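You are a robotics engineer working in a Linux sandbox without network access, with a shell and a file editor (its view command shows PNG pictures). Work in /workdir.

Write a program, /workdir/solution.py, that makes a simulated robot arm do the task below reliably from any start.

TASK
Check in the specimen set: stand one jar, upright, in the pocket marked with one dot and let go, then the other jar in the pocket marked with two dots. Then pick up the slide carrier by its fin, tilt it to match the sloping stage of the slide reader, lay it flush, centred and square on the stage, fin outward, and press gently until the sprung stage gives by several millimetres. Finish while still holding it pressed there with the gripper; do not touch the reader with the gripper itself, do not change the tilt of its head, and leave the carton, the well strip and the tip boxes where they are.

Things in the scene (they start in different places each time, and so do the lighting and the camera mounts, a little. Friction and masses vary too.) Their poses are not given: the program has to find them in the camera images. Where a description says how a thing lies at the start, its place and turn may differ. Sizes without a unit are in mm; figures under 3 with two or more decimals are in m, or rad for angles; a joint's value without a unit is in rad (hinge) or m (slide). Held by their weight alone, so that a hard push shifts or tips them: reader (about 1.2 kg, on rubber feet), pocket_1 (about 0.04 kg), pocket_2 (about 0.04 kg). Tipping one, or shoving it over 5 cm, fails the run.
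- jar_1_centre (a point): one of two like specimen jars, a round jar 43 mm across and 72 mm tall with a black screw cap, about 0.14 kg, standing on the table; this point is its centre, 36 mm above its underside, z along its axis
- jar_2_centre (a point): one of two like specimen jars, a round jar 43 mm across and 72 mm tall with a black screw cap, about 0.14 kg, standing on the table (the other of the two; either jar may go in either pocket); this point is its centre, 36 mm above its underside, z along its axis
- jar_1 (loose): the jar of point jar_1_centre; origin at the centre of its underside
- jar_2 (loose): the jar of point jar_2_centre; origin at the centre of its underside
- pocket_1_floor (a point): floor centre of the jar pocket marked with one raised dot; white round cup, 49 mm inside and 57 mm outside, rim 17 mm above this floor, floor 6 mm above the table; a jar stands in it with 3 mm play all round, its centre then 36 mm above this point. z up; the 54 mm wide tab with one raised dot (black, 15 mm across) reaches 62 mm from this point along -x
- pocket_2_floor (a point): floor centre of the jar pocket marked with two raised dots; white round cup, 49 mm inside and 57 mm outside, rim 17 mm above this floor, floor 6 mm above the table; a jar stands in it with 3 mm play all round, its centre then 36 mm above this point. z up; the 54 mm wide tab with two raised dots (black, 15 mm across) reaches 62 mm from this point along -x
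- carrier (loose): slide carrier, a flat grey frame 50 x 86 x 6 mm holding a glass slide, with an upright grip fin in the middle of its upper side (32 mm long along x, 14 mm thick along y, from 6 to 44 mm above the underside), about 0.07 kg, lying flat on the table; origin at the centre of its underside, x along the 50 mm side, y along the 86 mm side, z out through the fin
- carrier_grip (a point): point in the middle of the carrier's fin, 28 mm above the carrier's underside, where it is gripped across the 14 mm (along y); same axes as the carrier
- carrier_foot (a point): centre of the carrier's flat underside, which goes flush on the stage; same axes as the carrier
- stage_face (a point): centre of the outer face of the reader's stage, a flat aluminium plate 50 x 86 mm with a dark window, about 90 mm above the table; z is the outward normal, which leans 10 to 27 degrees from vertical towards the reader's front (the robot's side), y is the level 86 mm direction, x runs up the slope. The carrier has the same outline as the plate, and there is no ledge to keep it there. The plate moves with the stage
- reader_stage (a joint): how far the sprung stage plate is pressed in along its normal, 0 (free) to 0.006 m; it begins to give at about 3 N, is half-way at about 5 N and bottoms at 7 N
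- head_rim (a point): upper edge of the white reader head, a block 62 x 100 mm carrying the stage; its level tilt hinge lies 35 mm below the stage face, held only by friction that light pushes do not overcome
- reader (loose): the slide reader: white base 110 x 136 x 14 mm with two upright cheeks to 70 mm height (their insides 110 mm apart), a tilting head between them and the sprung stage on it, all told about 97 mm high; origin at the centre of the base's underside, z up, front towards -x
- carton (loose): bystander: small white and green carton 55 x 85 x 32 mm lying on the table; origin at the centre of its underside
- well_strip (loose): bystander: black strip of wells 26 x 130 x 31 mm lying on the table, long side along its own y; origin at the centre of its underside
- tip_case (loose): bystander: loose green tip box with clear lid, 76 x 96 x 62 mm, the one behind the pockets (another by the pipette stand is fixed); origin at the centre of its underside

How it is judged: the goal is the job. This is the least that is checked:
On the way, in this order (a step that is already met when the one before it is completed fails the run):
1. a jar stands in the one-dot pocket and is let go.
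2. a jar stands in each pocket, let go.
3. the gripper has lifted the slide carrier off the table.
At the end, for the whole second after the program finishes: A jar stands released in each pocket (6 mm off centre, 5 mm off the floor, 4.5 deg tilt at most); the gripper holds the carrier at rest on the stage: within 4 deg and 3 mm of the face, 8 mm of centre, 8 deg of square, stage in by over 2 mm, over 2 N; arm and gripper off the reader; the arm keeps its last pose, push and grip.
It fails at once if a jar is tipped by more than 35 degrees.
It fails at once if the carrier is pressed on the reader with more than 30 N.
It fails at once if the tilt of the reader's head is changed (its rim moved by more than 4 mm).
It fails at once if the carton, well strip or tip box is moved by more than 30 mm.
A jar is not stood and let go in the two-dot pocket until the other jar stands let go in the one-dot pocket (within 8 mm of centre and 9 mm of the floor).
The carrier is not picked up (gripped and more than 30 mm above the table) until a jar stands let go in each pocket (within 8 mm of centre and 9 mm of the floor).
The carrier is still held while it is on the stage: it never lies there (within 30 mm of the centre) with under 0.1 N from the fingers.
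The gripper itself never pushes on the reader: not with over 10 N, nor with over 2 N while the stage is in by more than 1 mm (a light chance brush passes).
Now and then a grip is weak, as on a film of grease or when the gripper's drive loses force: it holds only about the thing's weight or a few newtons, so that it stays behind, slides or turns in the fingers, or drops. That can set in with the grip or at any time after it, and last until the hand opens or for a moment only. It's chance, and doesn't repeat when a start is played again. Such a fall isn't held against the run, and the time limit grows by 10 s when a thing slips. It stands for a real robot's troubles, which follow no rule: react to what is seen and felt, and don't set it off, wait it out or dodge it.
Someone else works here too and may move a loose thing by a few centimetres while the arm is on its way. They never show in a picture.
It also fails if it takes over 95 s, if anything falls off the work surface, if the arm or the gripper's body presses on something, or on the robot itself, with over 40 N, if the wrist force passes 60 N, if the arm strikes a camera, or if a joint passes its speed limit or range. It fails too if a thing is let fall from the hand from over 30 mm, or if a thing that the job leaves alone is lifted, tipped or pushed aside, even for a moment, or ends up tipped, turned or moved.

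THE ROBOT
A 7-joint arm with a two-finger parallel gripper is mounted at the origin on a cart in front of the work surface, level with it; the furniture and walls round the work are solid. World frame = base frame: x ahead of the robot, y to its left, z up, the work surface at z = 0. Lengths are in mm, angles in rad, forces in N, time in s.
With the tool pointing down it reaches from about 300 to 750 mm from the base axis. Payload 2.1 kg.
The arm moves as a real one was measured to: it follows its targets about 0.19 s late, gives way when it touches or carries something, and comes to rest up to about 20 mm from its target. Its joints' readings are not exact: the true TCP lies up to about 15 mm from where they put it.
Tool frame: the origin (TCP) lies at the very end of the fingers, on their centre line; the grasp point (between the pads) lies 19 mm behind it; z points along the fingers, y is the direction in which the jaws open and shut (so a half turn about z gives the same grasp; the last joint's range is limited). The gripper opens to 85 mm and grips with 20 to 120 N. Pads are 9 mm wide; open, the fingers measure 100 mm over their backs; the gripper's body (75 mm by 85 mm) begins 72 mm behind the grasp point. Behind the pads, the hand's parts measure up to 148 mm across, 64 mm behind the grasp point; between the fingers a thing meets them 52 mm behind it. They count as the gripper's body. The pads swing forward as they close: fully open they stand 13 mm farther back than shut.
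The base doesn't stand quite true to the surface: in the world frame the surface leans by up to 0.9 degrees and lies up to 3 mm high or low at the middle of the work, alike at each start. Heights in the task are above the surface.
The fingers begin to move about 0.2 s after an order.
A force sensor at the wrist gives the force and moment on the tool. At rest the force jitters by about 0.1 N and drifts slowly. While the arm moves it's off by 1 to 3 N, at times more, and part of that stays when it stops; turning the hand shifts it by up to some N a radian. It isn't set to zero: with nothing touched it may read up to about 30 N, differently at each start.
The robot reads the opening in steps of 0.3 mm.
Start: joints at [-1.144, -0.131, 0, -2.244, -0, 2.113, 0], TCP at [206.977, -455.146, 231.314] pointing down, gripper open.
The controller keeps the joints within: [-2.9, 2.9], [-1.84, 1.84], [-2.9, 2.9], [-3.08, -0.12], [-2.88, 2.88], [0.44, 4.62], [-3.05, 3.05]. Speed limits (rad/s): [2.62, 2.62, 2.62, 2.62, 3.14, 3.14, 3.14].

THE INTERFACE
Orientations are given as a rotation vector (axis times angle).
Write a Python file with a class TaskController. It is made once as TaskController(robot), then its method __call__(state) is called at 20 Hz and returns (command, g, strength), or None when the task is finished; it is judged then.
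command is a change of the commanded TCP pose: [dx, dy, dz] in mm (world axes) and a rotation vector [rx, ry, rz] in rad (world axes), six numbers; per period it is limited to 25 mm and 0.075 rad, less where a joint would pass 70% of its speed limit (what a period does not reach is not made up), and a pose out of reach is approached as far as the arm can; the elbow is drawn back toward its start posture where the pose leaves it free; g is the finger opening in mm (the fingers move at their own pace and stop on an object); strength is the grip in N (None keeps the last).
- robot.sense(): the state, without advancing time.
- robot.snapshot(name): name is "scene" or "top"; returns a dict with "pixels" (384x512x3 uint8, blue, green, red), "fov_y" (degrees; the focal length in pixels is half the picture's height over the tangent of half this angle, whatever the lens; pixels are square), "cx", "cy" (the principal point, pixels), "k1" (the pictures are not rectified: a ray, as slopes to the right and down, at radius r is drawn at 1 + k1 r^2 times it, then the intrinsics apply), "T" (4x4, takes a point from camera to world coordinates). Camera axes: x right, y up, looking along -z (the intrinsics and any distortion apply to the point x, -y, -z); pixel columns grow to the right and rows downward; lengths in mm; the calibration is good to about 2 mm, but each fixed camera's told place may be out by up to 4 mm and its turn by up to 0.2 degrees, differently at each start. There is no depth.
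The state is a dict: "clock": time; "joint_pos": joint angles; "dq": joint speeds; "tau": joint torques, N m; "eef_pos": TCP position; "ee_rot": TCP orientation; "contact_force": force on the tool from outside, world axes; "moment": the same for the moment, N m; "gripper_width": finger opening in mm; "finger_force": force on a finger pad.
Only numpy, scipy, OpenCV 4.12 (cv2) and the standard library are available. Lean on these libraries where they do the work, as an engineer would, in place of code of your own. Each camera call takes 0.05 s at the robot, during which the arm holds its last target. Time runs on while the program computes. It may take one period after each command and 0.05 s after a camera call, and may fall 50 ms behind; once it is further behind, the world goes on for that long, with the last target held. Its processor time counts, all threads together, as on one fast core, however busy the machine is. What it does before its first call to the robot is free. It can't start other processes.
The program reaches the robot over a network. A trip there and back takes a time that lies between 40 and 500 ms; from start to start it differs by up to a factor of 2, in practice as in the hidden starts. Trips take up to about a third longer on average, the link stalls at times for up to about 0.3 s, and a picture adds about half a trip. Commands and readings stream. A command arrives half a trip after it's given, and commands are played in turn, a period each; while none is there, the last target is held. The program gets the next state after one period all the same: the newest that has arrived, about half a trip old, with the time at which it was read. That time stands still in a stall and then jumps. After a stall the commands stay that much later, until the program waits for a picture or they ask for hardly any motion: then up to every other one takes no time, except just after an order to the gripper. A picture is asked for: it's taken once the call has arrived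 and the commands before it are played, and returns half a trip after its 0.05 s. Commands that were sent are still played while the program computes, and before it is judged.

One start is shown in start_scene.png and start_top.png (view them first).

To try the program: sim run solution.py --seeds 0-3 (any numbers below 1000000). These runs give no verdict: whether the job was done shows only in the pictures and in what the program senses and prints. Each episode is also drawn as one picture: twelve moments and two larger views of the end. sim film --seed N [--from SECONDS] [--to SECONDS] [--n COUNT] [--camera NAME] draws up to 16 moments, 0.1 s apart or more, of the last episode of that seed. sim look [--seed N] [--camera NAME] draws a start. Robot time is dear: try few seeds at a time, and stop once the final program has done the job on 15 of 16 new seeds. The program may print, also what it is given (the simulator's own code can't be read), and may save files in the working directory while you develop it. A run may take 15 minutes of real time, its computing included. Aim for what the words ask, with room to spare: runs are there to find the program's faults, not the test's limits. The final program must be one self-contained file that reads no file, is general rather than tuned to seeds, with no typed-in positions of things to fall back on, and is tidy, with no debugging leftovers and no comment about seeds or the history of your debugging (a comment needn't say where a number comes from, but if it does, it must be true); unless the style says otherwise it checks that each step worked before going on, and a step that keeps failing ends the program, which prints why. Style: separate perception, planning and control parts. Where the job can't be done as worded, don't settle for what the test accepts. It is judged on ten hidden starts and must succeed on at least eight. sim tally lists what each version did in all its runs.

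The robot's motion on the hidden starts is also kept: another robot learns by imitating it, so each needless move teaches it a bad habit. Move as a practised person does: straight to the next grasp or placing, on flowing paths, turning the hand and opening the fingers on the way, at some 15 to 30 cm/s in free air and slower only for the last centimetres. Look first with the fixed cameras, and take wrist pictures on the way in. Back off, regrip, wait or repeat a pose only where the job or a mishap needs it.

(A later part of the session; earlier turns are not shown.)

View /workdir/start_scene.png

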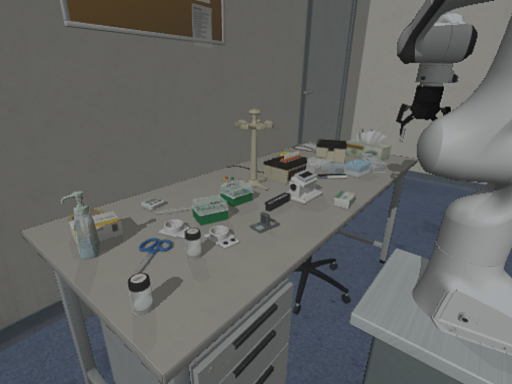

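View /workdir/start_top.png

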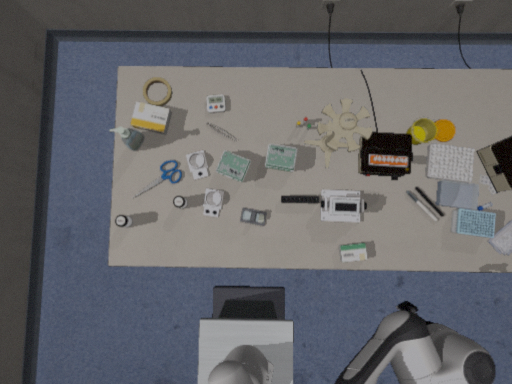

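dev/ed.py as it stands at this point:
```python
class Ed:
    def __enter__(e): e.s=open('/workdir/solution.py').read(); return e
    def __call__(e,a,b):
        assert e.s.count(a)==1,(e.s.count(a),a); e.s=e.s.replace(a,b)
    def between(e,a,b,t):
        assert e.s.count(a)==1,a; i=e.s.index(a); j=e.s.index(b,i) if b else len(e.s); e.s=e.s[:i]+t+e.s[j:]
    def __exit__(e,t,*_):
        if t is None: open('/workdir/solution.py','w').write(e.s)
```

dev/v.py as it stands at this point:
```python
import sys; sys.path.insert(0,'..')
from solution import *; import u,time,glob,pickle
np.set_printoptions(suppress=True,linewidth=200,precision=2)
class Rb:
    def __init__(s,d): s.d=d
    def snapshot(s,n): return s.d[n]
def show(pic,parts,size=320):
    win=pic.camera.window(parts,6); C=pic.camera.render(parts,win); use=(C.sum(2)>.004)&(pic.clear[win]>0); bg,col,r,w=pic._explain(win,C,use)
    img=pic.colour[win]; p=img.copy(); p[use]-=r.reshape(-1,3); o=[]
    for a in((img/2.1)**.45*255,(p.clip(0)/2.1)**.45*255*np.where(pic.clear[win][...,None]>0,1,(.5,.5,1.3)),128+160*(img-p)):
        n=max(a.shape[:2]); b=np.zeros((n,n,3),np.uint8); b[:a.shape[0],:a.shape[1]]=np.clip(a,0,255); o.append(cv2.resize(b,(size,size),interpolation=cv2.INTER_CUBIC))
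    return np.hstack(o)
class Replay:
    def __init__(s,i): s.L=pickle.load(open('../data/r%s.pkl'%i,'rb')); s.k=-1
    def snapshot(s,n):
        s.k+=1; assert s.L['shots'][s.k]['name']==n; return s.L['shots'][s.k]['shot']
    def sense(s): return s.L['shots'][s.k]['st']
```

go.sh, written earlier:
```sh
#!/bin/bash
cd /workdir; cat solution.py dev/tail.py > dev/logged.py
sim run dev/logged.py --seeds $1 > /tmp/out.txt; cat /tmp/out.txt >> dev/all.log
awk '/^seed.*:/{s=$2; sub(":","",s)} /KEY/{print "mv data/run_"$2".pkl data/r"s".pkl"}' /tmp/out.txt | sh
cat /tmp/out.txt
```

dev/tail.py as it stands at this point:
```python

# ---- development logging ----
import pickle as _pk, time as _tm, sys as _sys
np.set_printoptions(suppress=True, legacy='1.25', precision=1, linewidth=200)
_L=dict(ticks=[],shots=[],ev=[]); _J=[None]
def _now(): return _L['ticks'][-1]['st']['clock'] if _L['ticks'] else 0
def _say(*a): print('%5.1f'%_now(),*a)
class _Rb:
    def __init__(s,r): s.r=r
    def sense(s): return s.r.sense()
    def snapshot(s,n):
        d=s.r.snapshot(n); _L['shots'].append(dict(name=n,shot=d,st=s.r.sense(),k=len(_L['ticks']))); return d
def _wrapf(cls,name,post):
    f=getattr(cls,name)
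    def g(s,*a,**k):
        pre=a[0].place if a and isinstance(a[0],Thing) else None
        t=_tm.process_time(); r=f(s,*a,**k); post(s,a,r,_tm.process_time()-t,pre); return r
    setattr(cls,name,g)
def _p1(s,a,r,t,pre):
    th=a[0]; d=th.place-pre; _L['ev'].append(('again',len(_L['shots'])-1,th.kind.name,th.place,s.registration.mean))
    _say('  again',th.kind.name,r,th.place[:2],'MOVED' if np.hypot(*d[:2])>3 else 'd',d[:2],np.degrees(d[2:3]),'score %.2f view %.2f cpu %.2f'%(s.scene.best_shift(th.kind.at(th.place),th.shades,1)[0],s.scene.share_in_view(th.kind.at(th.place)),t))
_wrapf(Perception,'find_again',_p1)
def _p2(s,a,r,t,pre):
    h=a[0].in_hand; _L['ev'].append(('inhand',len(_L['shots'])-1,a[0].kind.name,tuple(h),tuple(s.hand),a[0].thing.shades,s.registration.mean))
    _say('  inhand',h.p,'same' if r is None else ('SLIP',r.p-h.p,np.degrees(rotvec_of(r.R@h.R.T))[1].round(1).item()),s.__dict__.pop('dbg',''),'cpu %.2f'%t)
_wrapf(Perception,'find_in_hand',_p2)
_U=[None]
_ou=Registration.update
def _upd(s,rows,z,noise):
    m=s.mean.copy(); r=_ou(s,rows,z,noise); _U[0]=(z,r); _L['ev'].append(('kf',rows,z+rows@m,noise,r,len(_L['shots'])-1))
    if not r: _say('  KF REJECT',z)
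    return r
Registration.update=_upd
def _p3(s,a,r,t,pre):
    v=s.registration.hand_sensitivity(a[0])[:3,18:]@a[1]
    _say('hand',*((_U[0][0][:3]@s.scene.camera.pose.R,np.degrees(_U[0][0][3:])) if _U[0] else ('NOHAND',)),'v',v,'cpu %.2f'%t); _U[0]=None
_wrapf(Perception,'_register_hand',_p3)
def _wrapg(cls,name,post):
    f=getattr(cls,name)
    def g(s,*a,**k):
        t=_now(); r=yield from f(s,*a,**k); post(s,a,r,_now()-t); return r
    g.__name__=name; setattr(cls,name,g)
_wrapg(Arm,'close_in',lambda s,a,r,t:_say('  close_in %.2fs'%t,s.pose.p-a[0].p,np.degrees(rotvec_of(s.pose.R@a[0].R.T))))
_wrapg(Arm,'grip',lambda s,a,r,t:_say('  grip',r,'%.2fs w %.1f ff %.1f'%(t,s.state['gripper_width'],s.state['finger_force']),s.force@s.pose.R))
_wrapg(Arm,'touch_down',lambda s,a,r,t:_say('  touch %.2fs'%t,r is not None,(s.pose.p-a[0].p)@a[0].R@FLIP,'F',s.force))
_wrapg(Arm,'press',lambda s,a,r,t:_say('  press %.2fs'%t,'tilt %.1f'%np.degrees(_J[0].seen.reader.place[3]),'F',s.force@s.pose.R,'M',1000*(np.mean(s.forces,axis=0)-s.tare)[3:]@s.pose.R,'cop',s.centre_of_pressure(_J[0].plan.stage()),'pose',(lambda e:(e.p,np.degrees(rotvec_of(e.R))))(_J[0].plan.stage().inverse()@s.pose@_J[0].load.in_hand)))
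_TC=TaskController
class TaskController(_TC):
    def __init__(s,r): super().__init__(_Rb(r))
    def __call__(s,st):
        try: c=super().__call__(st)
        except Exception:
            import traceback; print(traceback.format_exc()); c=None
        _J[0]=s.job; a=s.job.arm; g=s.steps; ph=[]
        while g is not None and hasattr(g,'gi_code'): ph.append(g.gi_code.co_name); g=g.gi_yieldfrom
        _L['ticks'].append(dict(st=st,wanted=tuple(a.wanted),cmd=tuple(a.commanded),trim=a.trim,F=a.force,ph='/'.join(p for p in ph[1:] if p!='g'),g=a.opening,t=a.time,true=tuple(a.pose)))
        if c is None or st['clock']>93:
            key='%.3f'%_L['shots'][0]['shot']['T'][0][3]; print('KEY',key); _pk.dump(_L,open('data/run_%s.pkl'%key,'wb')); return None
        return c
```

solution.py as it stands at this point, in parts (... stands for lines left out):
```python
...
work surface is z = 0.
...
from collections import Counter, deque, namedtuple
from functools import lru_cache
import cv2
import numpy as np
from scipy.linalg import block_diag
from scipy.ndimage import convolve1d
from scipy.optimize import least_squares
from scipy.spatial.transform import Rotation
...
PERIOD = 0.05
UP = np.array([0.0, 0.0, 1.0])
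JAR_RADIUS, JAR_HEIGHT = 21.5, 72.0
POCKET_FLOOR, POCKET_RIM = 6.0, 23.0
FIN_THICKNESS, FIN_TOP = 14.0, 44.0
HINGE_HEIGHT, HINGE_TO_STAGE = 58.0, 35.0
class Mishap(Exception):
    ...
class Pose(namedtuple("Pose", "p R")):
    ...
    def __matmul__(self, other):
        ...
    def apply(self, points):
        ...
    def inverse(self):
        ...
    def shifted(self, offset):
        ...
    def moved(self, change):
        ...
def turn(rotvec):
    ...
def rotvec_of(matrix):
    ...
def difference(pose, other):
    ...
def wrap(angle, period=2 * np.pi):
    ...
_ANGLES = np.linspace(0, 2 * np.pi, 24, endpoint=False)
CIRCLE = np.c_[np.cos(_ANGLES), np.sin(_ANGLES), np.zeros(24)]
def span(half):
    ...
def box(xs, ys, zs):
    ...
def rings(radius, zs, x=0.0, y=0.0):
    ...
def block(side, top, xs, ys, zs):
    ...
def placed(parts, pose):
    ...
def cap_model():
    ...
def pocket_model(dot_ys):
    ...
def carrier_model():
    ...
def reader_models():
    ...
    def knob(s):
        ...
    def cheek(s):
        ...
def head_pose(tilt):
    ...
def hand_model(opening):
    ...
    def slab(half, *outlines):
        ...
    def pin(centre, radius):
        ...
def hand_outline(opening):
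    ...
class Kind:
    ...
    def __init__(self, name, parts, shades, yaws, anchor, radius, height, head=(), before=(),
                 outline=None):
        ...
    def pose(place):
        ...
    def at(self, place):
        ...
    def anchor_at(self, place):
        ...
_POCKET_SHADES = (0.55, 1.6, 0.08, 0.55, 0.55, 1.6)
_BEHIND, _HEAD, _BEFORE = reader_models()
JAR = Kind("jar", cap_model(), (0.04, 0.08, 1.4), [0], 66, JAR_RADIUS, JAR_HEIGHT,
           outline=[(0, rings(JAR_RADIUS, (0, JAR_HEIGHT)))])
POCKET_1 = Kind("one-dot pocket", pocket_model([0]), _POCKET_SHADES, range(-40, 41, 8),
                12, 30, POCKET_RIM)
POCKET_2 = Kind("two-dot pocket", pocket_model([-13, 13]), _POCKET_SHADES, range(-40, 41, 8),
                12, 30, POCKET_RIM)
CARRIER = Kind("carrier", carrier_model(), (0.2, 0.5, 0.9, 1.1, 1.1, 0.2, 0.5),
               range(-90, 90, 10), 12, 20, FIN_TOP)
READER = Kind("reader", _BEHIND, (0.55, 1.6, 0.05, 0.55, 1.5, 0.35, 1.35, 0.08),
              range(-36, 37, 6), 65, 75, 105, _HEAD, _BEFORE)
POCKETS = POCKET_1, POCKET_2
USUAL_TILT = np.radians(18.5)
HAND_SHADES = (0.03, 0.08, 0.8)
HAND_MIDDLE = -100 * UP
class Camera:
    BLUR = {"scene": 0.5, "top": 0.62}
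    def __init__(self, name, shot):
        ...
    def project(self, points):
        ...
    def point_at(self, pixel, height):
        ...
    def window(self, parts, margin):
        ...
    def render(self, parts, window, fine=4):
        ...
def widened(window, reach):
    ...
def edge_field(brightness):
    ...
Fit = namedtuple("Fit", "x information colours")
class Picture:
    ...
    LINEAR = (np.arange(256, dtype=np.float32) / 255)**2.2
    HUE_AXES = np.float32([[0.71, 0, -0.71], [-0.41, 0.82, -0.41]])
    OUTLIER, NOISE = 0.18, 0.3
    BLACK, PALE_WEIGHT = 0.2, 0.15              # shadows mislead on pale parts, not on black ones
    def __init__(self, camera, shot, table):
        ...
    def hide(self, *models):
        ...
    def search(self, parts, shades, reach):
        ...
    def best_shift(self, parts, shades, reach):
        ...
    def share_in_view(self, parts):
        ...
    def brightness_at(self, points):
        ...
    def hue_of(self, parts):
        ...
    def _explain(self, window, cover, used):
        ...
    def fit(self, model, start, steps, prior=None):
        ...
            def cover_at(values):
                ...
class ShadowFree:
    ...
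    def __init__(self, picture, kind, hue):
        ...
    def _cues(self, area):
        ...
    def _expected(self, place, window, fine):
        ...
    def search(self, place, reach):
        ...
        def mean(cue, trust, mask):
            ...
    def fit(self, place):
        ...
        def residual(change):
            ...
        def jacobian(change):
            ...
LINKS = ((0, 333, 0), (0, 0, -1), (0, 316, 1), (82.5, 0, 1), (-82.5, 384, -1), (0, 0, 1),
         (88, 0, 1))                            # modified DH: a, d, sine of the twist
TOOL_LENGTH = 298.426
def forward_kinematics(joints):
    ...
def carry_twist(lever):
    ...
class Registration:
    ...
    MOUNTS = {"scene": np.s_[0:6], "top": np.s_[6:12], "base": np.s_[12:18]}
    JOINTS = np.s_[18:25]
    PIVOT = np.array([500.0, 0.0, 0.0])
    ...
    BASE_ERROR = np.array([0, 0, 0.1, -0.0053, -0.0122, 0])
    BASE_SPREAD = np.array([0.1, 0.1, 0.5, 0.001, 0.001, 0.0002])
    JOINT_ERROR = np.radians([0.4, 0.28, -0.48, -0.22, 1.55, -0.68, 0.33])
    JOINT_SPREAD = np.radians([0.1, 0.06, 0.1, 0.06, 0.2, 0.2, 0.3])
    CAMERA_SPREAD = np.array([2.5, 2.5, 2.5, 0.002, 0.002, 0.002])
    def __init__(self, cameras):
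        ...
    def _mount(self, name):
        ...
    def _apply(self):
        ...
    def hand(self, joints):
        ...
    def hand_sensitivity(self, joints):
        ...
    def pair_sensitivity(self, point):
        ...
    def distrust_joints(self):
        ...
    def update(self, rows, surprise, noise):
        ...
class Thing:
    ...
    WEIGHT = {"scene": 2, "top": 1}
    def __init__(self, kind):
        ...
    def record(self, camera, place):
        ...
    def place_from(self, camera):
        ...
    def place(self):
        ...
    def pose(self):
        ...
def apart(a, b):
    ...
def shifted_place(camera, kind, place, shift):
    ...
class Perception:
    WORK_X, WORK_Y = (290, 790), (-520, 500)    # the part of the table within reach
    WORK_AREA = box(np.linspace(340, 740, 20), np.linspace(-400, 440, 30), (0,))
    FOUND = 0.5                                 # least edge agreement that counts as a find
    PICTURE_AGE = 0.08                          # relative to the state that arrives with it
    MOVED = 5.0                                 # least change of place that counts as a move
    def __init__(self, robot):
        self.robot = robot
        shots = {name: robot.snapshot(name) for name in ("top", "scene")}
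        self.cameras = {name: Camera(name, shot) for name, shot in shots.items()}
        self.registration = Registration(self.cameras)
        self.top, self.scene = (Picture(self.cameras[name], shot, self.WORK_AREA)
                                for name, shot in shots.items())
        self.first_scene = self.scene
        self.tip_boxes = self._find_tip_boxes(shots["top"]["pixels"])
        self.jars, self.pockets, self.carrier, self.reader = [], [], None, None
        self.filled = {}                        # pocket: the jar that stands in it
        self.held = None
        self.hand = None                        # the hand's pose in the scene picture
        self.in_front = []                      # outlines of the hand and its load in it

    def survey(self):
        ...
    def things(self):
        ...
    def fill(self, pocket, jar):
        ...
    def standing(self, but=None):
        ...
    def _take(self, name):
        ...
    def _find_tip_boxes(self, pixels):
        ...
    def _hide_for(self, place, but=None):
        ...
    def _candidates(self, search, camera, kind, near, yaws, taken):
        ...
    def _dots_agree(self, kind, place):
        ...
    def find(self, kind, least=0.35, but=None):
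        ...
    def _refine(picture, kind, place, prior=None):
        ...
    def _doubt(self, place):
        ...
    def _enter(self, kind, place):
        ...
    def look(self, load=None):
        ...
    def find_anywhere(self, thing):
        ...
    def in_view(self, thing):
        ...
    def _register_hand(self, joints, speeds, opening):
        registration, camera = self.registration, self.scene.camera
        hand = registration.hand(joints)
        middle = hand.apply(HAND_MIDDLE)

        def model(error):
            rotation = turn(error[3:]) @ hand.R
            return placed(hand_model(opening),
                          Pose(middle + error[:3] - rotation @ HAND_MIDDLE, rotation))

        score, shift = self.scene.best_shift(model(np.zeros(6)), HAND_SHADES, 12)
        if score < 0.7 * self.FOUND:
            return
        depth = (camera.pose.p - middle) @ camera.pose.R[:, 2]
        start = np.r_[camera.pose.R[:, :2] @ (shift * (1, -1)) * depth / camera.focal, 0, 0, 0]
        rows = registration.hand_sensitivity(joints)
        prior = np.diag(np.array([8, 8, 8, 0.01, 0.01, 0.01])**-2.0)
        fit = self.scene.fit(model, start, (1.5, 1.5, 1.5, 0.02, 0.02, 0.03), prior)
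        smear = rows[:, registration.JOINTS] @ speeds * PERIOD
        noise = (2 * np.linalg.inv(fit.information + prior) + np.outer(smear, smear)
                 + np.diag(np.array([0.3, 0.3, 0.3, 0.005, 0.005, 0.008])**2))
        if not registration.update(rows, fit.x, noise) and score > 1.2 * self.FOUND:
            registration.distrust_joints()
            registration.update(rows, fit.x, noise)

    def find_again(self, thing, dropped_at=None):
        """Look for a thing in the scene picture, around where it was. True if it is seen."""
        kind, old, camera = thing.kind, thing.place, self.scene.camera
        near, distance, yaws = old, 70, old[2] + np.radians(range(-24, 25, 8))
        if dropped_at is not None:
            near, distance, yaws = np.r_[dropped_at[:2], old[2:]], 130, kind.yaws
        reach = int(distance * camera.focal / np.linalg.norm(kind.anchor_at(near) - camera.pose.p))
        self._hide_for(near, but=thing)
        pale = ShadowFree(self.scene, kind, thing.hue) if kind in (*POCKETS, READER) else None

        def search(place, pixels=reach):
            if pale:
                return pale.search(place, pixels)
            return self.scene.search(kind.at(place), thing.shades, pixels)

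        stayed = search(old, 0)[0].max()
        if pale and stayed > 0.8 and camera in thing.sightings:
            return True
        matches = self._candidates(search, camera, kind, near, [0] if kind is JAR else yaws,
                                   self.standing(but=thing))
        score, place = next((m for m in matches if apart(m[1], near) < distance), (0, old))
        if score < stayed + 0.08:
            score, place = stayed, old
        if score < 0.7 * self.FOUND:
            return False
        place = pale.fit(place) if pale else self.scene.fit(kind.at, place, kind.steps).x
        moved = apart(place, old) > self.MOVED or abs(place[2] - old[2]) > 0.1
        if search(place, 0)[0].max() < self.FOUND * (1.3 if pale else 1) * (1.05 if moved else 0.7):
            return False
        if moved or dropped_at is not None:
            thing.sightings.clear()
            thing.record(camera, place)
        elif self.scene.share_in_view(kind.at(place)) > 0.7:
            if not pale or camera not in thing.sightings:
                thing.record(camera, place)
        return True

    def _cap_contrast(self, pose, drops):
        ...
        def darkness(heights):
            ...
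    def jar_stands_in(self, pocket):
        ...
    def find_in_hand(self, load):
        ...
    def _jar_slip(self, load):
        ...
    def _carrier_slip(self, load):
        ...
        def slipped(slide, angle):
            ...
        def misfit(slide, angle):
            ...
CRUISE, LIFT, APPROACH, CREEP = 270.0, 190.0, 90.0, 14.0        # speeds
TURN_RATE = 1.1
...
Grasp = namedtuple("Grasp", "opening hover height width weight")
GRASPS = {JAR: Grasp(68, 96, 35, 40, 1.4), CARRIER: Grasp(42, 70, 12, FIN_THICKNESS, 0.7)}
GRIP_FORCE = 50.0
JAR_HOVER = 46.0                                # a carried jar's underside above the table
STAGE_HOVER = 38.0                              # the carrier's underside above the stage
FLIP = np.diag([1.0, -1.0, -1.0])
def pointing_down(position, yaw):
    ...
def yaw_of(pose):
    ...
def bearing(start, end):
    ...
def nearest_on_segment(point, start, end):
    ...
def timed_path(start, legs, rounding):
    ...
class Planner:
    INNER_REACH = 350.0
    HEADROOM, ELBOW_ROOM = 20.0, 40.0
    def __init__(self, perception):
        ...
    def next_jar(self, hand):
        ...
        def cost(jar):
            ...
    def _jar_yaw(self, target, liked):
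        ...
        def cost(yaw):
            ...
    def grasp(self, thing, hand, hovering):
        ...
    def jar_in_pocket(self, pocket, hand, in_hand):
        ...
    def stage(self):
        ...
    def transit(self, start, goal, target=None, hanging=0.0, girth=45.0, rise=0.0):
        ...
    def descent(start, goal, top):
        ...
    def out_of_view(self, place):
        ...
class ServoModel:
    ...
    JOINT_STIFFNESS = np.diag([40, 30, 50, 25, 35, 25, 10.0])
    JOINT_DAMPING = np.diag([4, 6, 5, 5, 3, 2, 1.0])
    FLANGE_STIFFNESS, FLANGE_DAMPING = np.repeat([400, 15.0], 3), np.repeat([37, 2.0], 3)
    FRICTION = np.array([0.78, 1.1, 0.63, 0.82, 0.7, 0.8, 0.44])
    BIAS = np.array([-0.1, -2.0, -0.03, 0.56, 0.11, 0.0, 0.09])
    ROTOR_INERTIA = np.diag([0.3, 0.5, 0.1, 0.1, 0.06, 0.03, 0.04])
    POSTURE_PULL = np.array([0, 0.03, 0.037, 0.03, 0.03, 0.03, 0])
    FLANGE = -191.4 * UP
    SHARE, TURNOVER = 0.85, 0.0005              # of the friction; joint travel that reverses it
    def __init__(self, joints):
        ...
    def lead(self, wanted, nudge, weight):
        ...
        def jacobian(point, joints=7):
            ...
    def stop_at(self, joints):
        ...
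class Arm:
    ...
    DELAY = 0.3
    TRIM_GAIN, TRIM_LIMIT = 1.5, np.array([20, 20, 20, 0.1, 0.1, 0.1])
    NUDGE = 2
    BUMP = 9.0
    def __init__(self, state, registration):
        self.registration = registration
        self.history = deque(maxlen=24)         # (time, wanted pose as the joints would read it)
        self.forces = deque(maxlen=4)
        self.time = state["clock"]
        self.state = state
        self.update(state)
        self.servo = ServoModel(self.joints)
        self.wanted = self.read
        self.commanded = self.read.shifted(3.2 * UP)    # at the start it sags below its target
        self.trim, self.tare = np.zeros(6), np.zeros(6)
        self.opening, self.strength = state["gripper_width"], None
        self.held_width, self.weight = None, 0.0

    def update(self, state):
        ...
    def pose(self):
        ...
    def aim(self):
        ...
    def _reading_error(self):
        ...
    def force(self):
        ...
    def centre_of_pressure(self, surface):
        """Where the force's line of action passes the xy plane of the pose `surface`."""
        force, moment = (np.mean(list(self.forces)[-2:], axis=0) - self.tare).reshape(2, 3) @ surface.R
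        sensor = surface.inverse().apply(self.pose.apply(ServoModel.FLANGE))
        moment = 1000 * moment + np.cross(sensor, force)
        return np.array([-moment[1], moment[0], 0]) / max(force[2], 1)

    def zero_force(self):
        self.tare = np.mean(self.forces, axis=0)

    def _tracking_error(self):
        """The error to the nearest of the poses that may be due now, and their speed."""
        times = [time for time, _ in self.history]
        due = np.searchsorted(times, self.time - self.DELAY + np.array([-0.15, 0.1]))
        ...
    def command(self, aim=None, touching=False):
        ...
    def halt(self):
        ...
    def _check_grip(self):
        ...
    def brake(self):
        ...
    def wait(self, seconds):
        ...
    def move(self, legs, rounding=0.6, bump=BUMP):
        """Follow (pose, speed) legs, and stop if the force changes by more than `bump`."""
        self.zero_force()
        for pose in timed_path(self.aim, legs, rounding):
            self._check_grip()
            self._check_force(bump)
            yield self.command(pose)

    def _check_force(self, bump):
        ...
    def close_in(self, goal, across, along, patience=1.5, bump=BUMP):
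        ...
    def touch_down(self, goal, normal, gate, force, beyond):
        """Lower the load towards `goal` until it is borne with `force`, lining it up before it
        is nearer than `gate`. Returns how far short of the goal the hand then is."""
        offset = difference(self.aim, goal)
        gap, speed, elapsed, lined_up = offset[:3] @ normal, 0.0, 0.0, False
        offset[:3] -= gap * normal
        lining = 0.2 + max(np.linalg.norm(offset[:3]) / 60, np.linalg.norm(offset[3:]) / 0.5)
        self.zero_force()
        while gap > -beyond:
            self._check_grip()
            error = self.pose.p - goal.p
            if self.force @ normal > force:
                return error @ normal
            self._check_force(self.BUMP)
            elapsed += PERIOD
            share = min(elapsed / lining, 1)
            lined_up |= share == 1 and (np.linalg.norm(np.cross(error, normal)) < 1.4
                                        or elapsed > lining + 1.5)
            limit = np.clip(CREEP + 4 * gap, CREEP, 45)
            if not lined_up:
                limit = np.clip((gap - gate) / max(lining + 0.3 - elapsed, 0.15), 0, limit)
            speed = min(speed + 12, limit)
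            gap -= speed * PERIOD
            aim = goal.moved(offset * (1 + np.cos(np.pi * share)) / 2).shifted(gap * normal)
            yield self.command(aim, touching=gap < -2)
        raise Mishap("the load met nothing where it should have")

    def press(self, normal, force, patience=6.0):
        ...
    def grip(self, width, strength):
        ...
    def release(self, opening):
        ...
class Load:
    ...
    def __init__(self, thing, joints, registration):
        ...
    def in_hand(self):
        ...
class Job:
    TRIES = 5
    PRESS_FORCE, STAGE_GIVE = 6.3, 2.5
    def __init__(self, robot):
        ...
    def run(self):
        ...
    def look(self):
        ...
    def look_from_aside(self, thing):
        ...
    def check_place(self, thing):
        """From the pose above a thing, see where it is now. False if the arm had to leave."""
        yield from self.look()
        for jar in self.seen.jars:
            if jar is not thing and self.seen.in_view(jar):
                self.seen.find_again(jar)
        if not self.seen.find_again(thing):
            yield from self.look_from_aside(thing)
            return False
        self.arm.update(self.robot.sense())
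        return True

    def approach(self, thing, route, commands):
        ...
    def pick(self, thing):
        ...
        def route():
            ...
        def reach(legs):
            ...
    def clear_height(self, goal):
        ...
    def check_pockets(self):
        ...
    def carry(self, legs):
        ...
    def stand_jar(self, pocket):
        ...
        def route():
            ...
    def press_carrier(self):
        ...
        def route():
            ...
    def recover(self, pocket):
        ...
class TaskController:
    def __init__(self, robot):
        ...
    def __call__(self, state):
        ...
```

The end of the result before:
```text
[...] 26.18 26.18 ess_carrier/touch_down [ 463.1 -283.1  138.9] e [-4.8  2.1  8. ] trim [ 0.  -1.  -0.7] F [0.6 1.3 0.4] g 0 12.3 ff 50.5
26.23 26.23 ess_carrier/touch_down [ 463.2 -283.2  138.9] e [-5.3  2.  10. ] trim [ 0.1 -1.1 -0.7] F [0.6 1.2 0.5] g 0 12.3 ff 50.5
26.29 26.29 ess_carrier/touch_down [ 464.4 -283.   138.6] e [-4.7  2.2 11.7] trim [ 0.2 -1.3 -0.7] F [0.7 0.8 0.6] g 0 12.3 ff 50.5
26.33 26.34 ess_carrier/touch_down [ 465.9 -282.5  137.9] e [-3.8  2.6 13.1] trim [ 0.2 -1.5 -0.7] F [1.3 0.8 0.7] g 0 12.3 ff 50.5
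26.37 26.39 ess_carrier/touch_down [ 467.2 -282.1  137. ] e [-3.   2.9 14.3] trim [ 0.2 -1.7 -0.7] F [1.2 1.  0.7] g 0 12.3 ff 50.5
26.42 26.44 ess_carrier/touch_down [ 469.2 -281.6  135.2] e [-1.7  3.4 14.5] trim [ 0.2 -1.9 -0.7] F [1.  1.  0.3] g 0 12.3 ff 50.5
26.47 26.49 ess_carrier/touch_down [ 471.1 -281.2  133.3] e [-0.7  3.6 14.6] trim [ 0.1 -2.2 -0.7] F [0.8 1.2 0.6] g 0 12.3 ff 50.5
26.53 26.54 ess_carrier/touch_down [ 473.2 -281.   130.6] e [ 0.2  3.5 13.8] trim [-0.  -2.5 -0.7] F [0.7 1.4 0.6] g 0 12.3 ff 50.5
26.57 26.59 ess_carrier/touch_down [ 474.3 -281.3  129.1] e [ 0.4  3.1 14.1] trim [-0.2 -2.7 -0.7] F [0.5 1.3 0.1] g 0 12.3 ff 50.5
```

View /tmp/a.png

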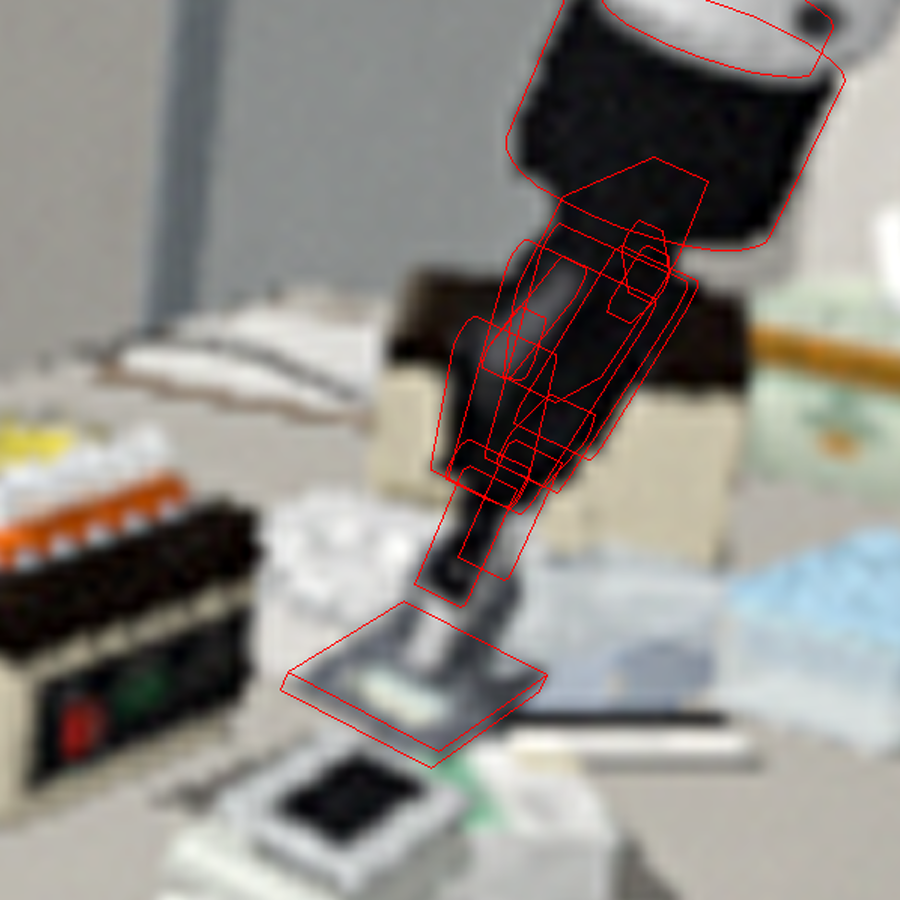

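```bash
cd /workdir/dev; export OMP_NUM_THREADS=1 OPENBLAS_NUM_THREADS=1
python3 - <<'E'
from ed import *
with Ed() as r:
    r.between("        noise = (2 * np.linalg.inv","    def find_again",'''        ray = middle - camera.pose.p            # distance shows in the hand's width, if broadside
        ray *= 0.002 + 0.012 * (ray @ hand.R[:, 1] / np.linalg.norm(ray))**2
        noise = (2 * np.linalg.inv(fit.information + prior) + np.outer(smear, smear)
                 + np.outer(ray, ray) + np.diag(np.array([0.35, 0.35, 0.35, 0.006, 0.006, 0.01])**2))
        taken = registration.update(rows, fit.x, noise)
        if not taken and not self.hand_registered and score > 1.2 * self.FOUND:
            registration.distrust_joints()
            taken = registration.update(rows, fit.x, noise)
        self.hand_registered |= taken

''')
    r("        self.held = None\n","        self.held = None\n        self.hand_registered = False\n")
    r("if jar is not thing and self.seen","if jar not in (thing, self.seen.held) and self.seen")
    r("deque(maxlen=4)","deque(maxlen=9)")
    r("    def zero_force(self):\n        self.tare = np.mean(self.forces, axis=0)","    def zero_force(self, samples=9):\n        self.tare = np.median(list(self.forces)[-samples:], axis=0)")
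    r("        self.zero_force()\n        while gap > -beyond:\n","        while gap > -beyond:\n            if elapsed < self.DELAY:            # the readings still show the arm at rest\n                self.zero_force(1 + round(elapsed / PERIOD))\n")
E
sed -i "s/^    th=a\[0\]; d=th.place-pre;/    th=a[0]; d=th.place-pre\n    if r and np.hypot(*d[:2])<1: return\n   /" tail.py
./go.sh 11 dev/rock.py; ./go.sh 4-9
```

```text
seed 11: ran (6.12 s, 0.78 s of it while the program computed)
  peaks (forces smoothed over 0.04 s; joint_speed as a share of its limit): {'wrist_N': 1.46, 'joint_speed': 0.23}
  printed:
    Traceback (most recent call last):
      File "/workdir/dev/logged.py", line 1621, in __call__
        try: c=super().__call__(st)
               ~~~~~~~~~~~~~~~~^^^^
      File "/workdir/dev/logged.py", line 1565, in __call__
        return next(self.steps, None)
      File "/workdir/dev/logged.py", line 1393, in run
        yield from self.pick(self.plan.next_jar(self.arm.aim) if pocket
      File "/workdir/dev/logged.py", line 1454, in pick
        yield from self.approach(thing, route, reach)
      File "/workdir/dev/logged.py", line 1438, in approach
        if not (yield from self.check_place(thing)):
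                ^^^^^^^^^^^^^^^^^^^^^^^^^^^^^^^^^^
      File "/workdir/dev/logged.py", line 1425, in check_place
        yield from self.look()
      File "/workdir/dev/logged.py", line 1410, in look
        self.seen.look(self.load)
        ~~~~~~~~~~~~~~^^^^^^^^^^^
      File "/workdir/dev/logged.py", line 797, in look
        self._register_hand(joints, np.array(state["dq"]), opening)
        ~~~~~~~~~~~~~~~~~~~^^^^^^^^^^^^^^^^^^^^^^^^^^^^^^^^^^^^^^^^
      File "/workdir/dev/logged.py", line 1585, in g
        t=_tm.process_time(); r=f(s,*a,**k); post(s,a,r,_tm.process_time()-t,pre); return r
                                ~^^^^^^^^^^
      File "/workdir/dev/logged.py", line 832, in _register_hand
        noise = (2 * np.linalg.inv(fit.information + prior) + np.outer(smear, smear)
                 ~~~~~~~~~~~~~~~~~~~~~~~~~~~~~~~~~~~~~~~~~~~~~~~~~~~~~~~~~~~~~~~~~~~
    ValueError: operands could not be broadcast together with shapes (6,6) (3,3) 
    
    KEY 449.248
seed 11 drawn, picture: /workdir/pics/film_57_11.png
1 run
seed 4: ran (6.06 s, 0.78 s of it while the program computed)
  peaks (forces smoothed over 0.04 s; joint_speed as a share of its limit): {'wrist_N': 1.47, 'joint_speed': 0.24}
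  printed:
    Traceback (most recent call last):
      File "/workdir/dev/logged.py", line 1621, in __call__
        try: c=super().__call__(st)
               ~~~~~~~~~~~~~~~~^^^^
      File "/workdir/dev/logged.py", line 1565, in __call__
        return next(self.steps, None)
      File "/workdir/dev/logged.py", line 1393, in run
        yield from self.pick(self.plan.next_jar(self.arm.aim) if pocket
      File "/workdir/dev/logged.py", line 1454, in pick
        yield from self.approach(thing, route, reach)
      File "/workdir/dev/logged.py", line 1438, in approach
        if not (yield from self.check_place(thing)):
                ^^^^^^^^^^^^^^^^^^^^^^^^^^^^^^^^^^
      File "/workdir/dev/logged.py", line 1425, in check_place
        yield from self.look()
      File "/workdir/dev/logged.py", line 1410, in look
        self.seen.look(self.load)
        ~~~~~~~~~~~~~~^^^^^^^^^^^
      File "/workdir/dev/logged.py", line 797, in look
        self._register_hand(joints, np.array(state["dq"]), opening)
        ~~~~~~~~~~~~~~~~~~~^^^^^^^^^^^^^^^^^^^^^^^^^^^^^^^^^^^^^^^^
      File "/workdir/dev/logged.py", line 1585, in g
        t=_tm.process_time(); r=f(s,*a,**k); post(s,a,r,_tm.process_time()-t,pre); return r
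                                ~^^^^^^^^^^
      File "/workdir/dev/logged.py", line 832, in _register_hand
        noise = (2 * np.linalg.inv(fit.information + prior) + np.outer(smear, smear)
                 ~~~~~~~~~~~~~~~~~~~~~~~~~~~~~~~~~~~~~~~~~~~~~~~~~~~~~~~~~~~~~~~~~~~
    ValueError: operands could not be broadcast together with shapes (6,6) (3,3) 
    
    KEY 473.451
seed 5: ran (6.5 s, 0.68 s of it while the program computed)
  peaks (forces smoothed over 0.04 s; joint_speed as a share of its limit): {'wrist_N': 1.5, 'joint_speed': 0.28}
  printed:
    Traceback (most recent call last):
      File "/workdir/dev/logged.py", line 1621, in __call__
        try: c=super().__call__(st)
               ~~~~~~~~~~~~~~~~^^^^
      File "/workdir/dev/logged.py", line 1565, in __call__
        return next(self.steps, None)
      File "/workdir/dev/logged.py", line 1393, in run
        yield from self.pick(self.plan.next_jar(self.arm.aim) if pocket
      File "/workdir/dev/logged.py", line 1454, in pick
        yield from self.approach(thing, route, reach)
      File "/workdir/dev/logged.py", line 1438, in approach
        if not (yield from self.check_place(thing)):
                ^^^^^^^^^^^^^^^^^^^^^^^^^^^^^^^^^^
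      File "/workdir/dev/logged.py", line 1425, in check_place
        yield from self.look()
      File "/workdir/dev/logged.py", line 1410, in look
        self.seen.look(self.load)
        ~~~~~~~~~~~~~~^^^^^^^^^^^
      File "/workdir/dev/logged.py", line 797, in look
        self._register_hand(joints, np.array(state["dq"]), opening)
        ~~~~~~~~~~~~~~~~~~~^^^^^^^^^^^^^^^^^^^^^^^^^^^^^^^^^^^^^^^^
      File "/workdir/dev/logged.py", line 1585, in g
        t=_tm.process_time(); r=f(s,*a,**k); post(s,a,r,_tm.process_time()-t,pre); return r
                                ~^^^^^^^^^^
      File "/workdir/dev/logged.py", line 832, in _register_hand
        noise = (2 * np.linalg.inv(fit.information + prior) + np.outer(smear, smear)
                 ~~~~~~~~~~~~~~~~~~~~~~~~~~~~~~~~~~~~~~~~~~~~~~~~~~~~~~~~~~~~~~~~~~~
    ValueError: operands could not be broadcast together with shapes (6,6) (3,3) 
    
    KEY 447.503
seed 6: ran (6.92 s, 0.73 s of it while the program computed)
  peaks (forces smoothed over 0.04 s; joint_speed as a share of its limit): {'wrist_N': 1.47, 'joint_speed': 0.28}
  printed:
    Traceback (most recent call last):
      File "/workdir/dev/logged.py", line 1621, in __call__
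        try: c=super().__call__(st)
               ~~~~~~~~~~~~~~~~^^^^
      File "/workdir/dev/logged.py", line 1565, in __call__
        return next(self.steps, None)
      File "/workdir/dev/logged.py", line 1393, in run
        yield from self.pick(self.plan.next_jar(self.arm.aim) if pocket
      File "/workdir/dev/logged.py", line 1454, in pick
        yield from self.approach(thing, route, reach)
      File "/workdir/dev/logged.py", line 1438, in approach
        if not (yield from self.check_place(thing)):
                ^^^^^^^^^^^^^^^^^^^^^^^^^^^^^^^^^^
      File "/workdir/dev/logged.py", line 1425, in check_place
        yield from self.look()
      File "/workdir/dev/logged.py", line 1410, in look
        self.seen.look(self.load)
        ~~~~~~~~~~~~~~^^^^^^^^^^^
      File "/workdir/dev/logged.py", line 797, in look
        self._register_hand(joints, np.array(state["dq"]), opening)
        ~~~~~~~~~~~~~~~~~~~^^^^^^^^^^^^^^^^^^^^^^^^^^^^^^^^^^^^^^^^
      File "/workdir/dev/logged.py", line 1585, in g
        t=_tm.process_time(); r=f(s,*a,**k); post(s,a,r,_tm.process_time()-t,pre); return r
                                ~^^^^^^^^^^
      File "/workdir/dev/logged.py", line 832, in _register_hand
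        noise = (2 * np.linalg.inv(fit.information + prior) + np.outer(smear, smear)
                 ~~~~~~~~~~~~~~~~~~~~~~~~~~~~~~~~~~~~~~~~~~~~~~~~~~~~~~~~~~~~~~~~~~~
    ValueError: operands could not be broadcast together with shapes (6,6) (3,3) 
    
    KEY 456.162
seed 7: ran (6.06 s, 0.72 s of it while the program computed)
  peaks (forces smoothed over 0.04 s; joint_speed as a share of its limit): {'wrist_N': 1.48, 'joint_speed': 0.25}
  printed:
    Traceback (most recent call last):
      File "/workdir/dev/logged.py", line 1621, in __call__
        try: c=super().__call__(st)
               ~~~~~~~~~~~~~~~~^^^^
      File "/workdir/dev/logged.py", line 1565, in __call__
        return next(self.steps, None)
      File "/workdir/dev/logged.py", line 1393, in run
        yield from self.pick(self.plan.next_jar(self.arm.aim) if pocket
      File "/workdir/dev/logged.py", line 1454, in pick
        yield from self.approach(thing, route, reach)
      File "/workdir/dev/logged.py", line 1438, in approach
        if not (yield from self.check_place(thing)):
                ^^^^^^^^^^^^^^^^^^^^^^^^^^^^^^^^^^
      File "/workdir/dev/logged.py", line 1425, in check_place
        yield from self.look()
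      File "/workdir/dev/logged.py", line 1410, in look
        self.seen.look(self.load)
        ~~~~~~~~~~~~~~^^^^^^^^^^^
      File "/workdir/dev/logged.py", line 797, in look
        self._register_hand(joints, np.array(state["dq"]), opening)
        ~~~~~~~~~~~~~~~~~~~^^^^^^^^^^^^^^^^^^^^^^^^^^^^^^^^^^^^^^^^
      File "/workdir/dev/logged.py", line 1585, in g
        t=_tm.process_time(); r=f(s,*a,**k); post(s,a,r,_tm.process_time()-t,pre); return r
                                ~^^^^^^^^^^
      File "/workdir/dev/logged.py", line 832, in _register_hand
        noise = (2 * np.linalg.inv(fit.information + prior) + np.outer(smear, smear)
                 ~~~~~~~~~~~~~~~~~~~~~~~~~~~~~~~~~~~~~~~~~~~~~~~~~~~~~~~~~~~~~~~~~~~
    ValueError: operands could not be broadcast together with shapes (6,6) (3,3) 
    
    KEY 473.483
seed 8: ran (6.54 s, 0.71 s of it while the program computed)
  peaks (forces smoothed over 0.04 s; joint_speed as a share of its limit): {'wrist_N': 2.12, 'joint_speed': 0.24}; upsets: ['jar_1 was moved 16 mm at 4.4 s']
  printed:
    Traceback (most recent call last):
      File "/workdir/dev/logged.py", line 1621, in __call__
        try: c=super().__call__(st)
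               ~~~~~~~~~~~~~~~~^^^^
      File "/workdir/dev/logged.py", line 1565, in __call__
        return next(self.steps, None)
      File "/workdir/dev/logged.py", line 1393, in run
        yield from self.pick(self.plan.next_jar(self.arm.aim) if pocket
      File "/workdir/dev/logged.py", line 1454, in pick
        yield from self.approach(thing, route, reach)
      File "/workdir/dev/logged.py", line 1438, in approach
        if not (yield from self.check_place(thing)):
                ^^^^^^^^^^^^^^^^^^^^^^^^^^^^^^^^^^
      File "/workdir/dev/logged.py", line 1425, in check_place
        yield from self.look()
      File "/workdir/dev/logged.py", line 1410, in look
        self.seen.look(self.load)
        ~~~~~~~~~~~~~~^^^^^^^^^^^
      File "/workdir/dev/logged.py", line 797, in look
        self._register_hand(joints, np.array(state["dq"]), opening)
        ~~~~~~~~~~~~~~~~~~~^^^^^^^^^^^^^^^^^^^^^^^^^^^^^^^^^^^^^^^^
      File "/workdir/dev/logged.py", line 1585, in g
        t=_tm.process_time(); r=f(s,*a,**k); post(s,a,r,_tm.process_time()-t,pre); return r
                                ~^^^^^^^^^^
      File "/workdir/dev/logged.py", line 832, in _register_hand
        noise = (2 * np.linalg.inv(fit.information + prior) + np.outer(smear, smear)
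                 ~~~~~~~~~~~~~~~~~~~~~~~~~~~~~~~~~~~~~~~~~~~~~~~~~~~~~~~~~~~~~~~~~~~
    ValueError: operands could not be broadcast together with shapes (6,6) (3,3) 
    
    KEY 446.329
seed 9: ran (6.87 s, 0.8 s of it while the program computed)
  peaks (forces smoothed over 0.04 s; joint_speed as a share of its limit): {'wrist_N': 1.4, 'joint_speed': 0.28}; upsets: ['jar_1 was moved 22 mm at 4.5 s']
  printed:
    Traceback (most recent call last):
      File "/workdir/dev/logged.py", line 1621, in __call__
        try: c=super().__call__(st)
               ~~~~~~~~~~~~~~~~^^^^
      File "/workdir/dev/logged.py", line 1565, in __call__
        return next(self.steps, None)
      File "/workdir/dev/logged.py", line 1393, in run
        yield from self.pick(self.plan.next_jar(self.arm.aim) if pocket
      File "/workdir/dev/logged.py", line 1454, in pick
        yield from self.approach(thing, route, reach)
      File "/workdir/dev/logged.py", line 1438, in approach
        if not (yield from self.check_place(thing)):
                ^^^^^^^^^^^^^^^^^^^^^^^^^^^^^^^^^^
      File "/workdir/dev/logged.py", line 1425, in check_place
        yield from self.look()
      File "/workdir/dev/logged.py", line 1410, in look
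        self.seen.look(self.load)
        ~~~~~~~~~~~~~~^^^^^^^^^^^
      File "/workdir/dev/logged.py", line 797, in look
        self._register_hand(joints, np.array(state["dq"]), opening)
        ~~~~~~~~~~~~~~~~~~~^^^^^^^^^^^^^^^^^^^^^^^^^^^^^^^^^^^^^^^^
      File "/workdir/dev/logged.py", line 1585, in g
        t=_tm.process_time(); r=f(s,*a,**k); post(s,a,r,_tm.process_time()-t,pre); return r
                                ~^^^^^^^^^^
      File "/workdir/dev/logged.py", line 832, in _register_hand
        noise = (2 * np.linalg.inv(fit.information + prior) + np.outer(smear, smear)
                 ~~~~~~~~~~~~~~~~~~~~~~~~~~~~~~~~~~~~~~~~~~~~~~~~~~~~~~~~~~~~~~~~~~~
    ValueError: operands could not be broadcast together with shapes (6,6) (3,3) 
    
    KEY 443.803
seed 4 drawn, picture: /workdir/pics/film_63_4.png
seed 5 drawn, picture: /workdir/pics/film_63_5.png
seed 6 drawn, picture: /workdir/pics/film_63_6.png
seed 7 drawn, picture: /workdir/pics/film_63_7.png
seed 8 drawn, picture: /workdir/pics/film_63_8.png
seed 9 drawn, picture: /workdir/pics/film_63_9.png
6 run
```

```bash
cd /workdir/dev; export OMP_NUM_THREADS=1 OPENBLAS_NUM_THREADS=1
python3 - <<'E'
from ed import *
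with Ed() as r:
    r("        ray *= 0.002 + 0.012 * (ray @ hand.R[:, 1] / np.linalg.norm(ray))**2","        ray = np.r_[ray, 0, 0, 0] * (0.002 + 0.012 * (ray @ hand.R[:, 1])**2 / (ray @ ray))")
from v import *
for i,tm in[(2,3.8),(3,3.6),(8,4.4),(9,4.5)]:
    R=Replay(i); P=Perception(R); P.survey(); t=min(R.L['ticks'],key=lambda t:abs(t['st']['clock']-tm)); pl=[j.place for j in P.jars]; P.look()
    print(i,t['true'][0],[p[:2] for p in pl],R.sense()['clock'],[(P.find_again(j),(j.place-p)[:2]) for j,p in zip(P.jars,pl)])
E
wc -l ../solution.py; grep -E "^(class|def) " ../solution.py | sort | uniq -d; ./go.sh 11 dev/rock.py
```

```text
2 [394.37 117.6  130.98] [array([433.43, 270.62]), array([528.56, 265.78])] 4.8167 [(True, array([16.9 , -9.59])), (True, array([-0.44, -0.13]))]
3 [362.99  93.99 138.4 ] [array([500.85, 310.15]), array([388.1 , 314.65])] 4.8583 [(True, array([-12.73,  22.18])), (True, array([0.05, 0.78]))]
8 [503.65 136.   120.3 ] [array([536.27, 200.64]), array([485.28, 262.25])] 5.15 [(True, array([-0.68,  0.67])), (True, array([ 8.4 , 13.52]))]
9 [365.7  295.56 125.5 ] [array([483.34, 375.15]), array([373.12, 434.64])] 5.4333 [(True, array([-1.36,  0.89])), (True, array([-20.3 ,  -9.91]))]
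1568 ../solution.py
seed 11: ran (38.06 s, 0.69 s of it while the program computed)
  peaks (forces smoothed over 0.04 s; joint_speed as a share of its limit): {'wrist_N': 8.39, 'joint_speed': 0.36}
  printed:
      4.1 hand [ 3.6 -1.2  4.5] [-0.3 -0.   0.3] v [ 0.1  7.9 -3.5] cpu 0.06
      5.6   close_in 0.09s [ 1.7 -0.7  5.5] [-0.  -0.1 -0.1]
      6.2   grip True 0.65s w 38.9 ff 50.3 [ 0.1  1.4 -4.2]
      8.1 hand [0.  0.  0.9] [ 0.2  0.2 -0.3] v [-0.3 -0.2 -0.3] cpu 0.02
      8.1   inhand [-0.3  0.  37.3] same  cpu 0.00
      9.9   touch 1.81s True [1.1 1.3 0.2] F [-0.4  0.1  2.4]
     11.8 hand [ 0.   0.2 -1.5] [ 0.2  0.5 -0.3] v [ 0.6 -0.5  0.4] cpu 0.02
     13.2   close_in 0.10s [-0.2 -0.2  2.7] [ 0. -0. -0.]
     13.8   grip True 0.60s w 39.9 ff 36.1 [-1.1  2.8 -7.9]
     16.3 hand [-0.6  0.2  0.7] [-0.1 -0.1 -0.1] v [ 0.5 -3.5  1.3] cpu 0.03
     16.3   inhand [-0.3 -0.  34.3] same  cpu 0.00
     18.0   touch 1.68s True [ 0.6 -0.   1.7] F [-0.3 -0.1  2.5]
     20.7 hand [ 0.1 -0.4  7. ] [-0.3  0.2 -0.1] v [0.5 2.  0.6] cpu 0.05
     22.1   close_in 0.11s [-0.1 -0.4  4. ] [ 0. -0.  0.]
     22.7   grip True 0.64s w 12.3 ff 51.1 [-0.2 -0.3 -2.3]
     25.4 hand [ 0.4  0.5 -0.3] [ 0.2 -0.2  0.4] v [-2.7 -3.9 -1.5] cpu 0.01
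     25.4   inhand [-0.5 -0.  12.7] same ((1.5, 3.0), 0.02353626, [0.121683165, 0.16182762, 0.15991046]) cpu 0.02
     27.7   touch 2.26s True [ 0.2 -1.1 -1.3] F [-1.4 -0.1  1.9]
     28.5   press 0.84s tilt 15.7 F [-1.7 -1.4 -5.9] M [ 256.9 -346.7  -11.3] cop [-3.3  1.5  0. ] pose (array([ 0.3, -1.1, -6. ]), array([-0.1, -0.4, -0. ]))
    [[ -0.4   1.    3.    4.6   5.7   6.2   6.2   5.6   4.2   2.4   0.2  -1.9  -4.   -5.7  -6.9  -7.4  -7.3  -6.5  -5.2  -3.4]
     [ -2.4  16.4  22.9  28.1  45.   37.4  39.5  30.8  18.   22.4   3.3 -37.4 -48.3 -50.2 -51.  -53.  -48.1 -43.6 -39.8 -27.7]
     [  5.9  21.9  26.7  18.2  22.5  21.5  18.9  15.6  22.1  25.2  11.7   9.2  15.2  22.4  16.3  12.9  14.2  18.5  31.1  28.5]
     [ -1.8  -1.3  -1.2  -0.8  -0.7  -0.3  -0.4  -0.6  -0.6  -1.2  -1.2  -1.3  -1.5  -1.7  -1.8  -1.8  -1.1  -1.   -1.1  -0.8]
     [  1.3   0.6   0.3   0.4   0.7   0.8   1.    1.3   1.    0.8   1.1   1.    1.    0.8   1.    1.1   1.2   1.1   0.2   0.3]
     [  6.1   5.8   6.2   6.1   6.    6.    6.    5.9   5.7   5.5   5.4   5.8   6.    6.5   6.2   5.8   5.8   5.3   5.4   5.1]
     [  8.1   8.5   9.    9.5  10.   10.2  10.2  10.    9.8   9.3   8.7   8.4   8.8   9.4   9.9  10.2  10.3  10.6  10.2   9.8]]
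    KEY 449.248
seed 11 drawn, picture: /workdir/pics/film_64_11.png
1 run
```

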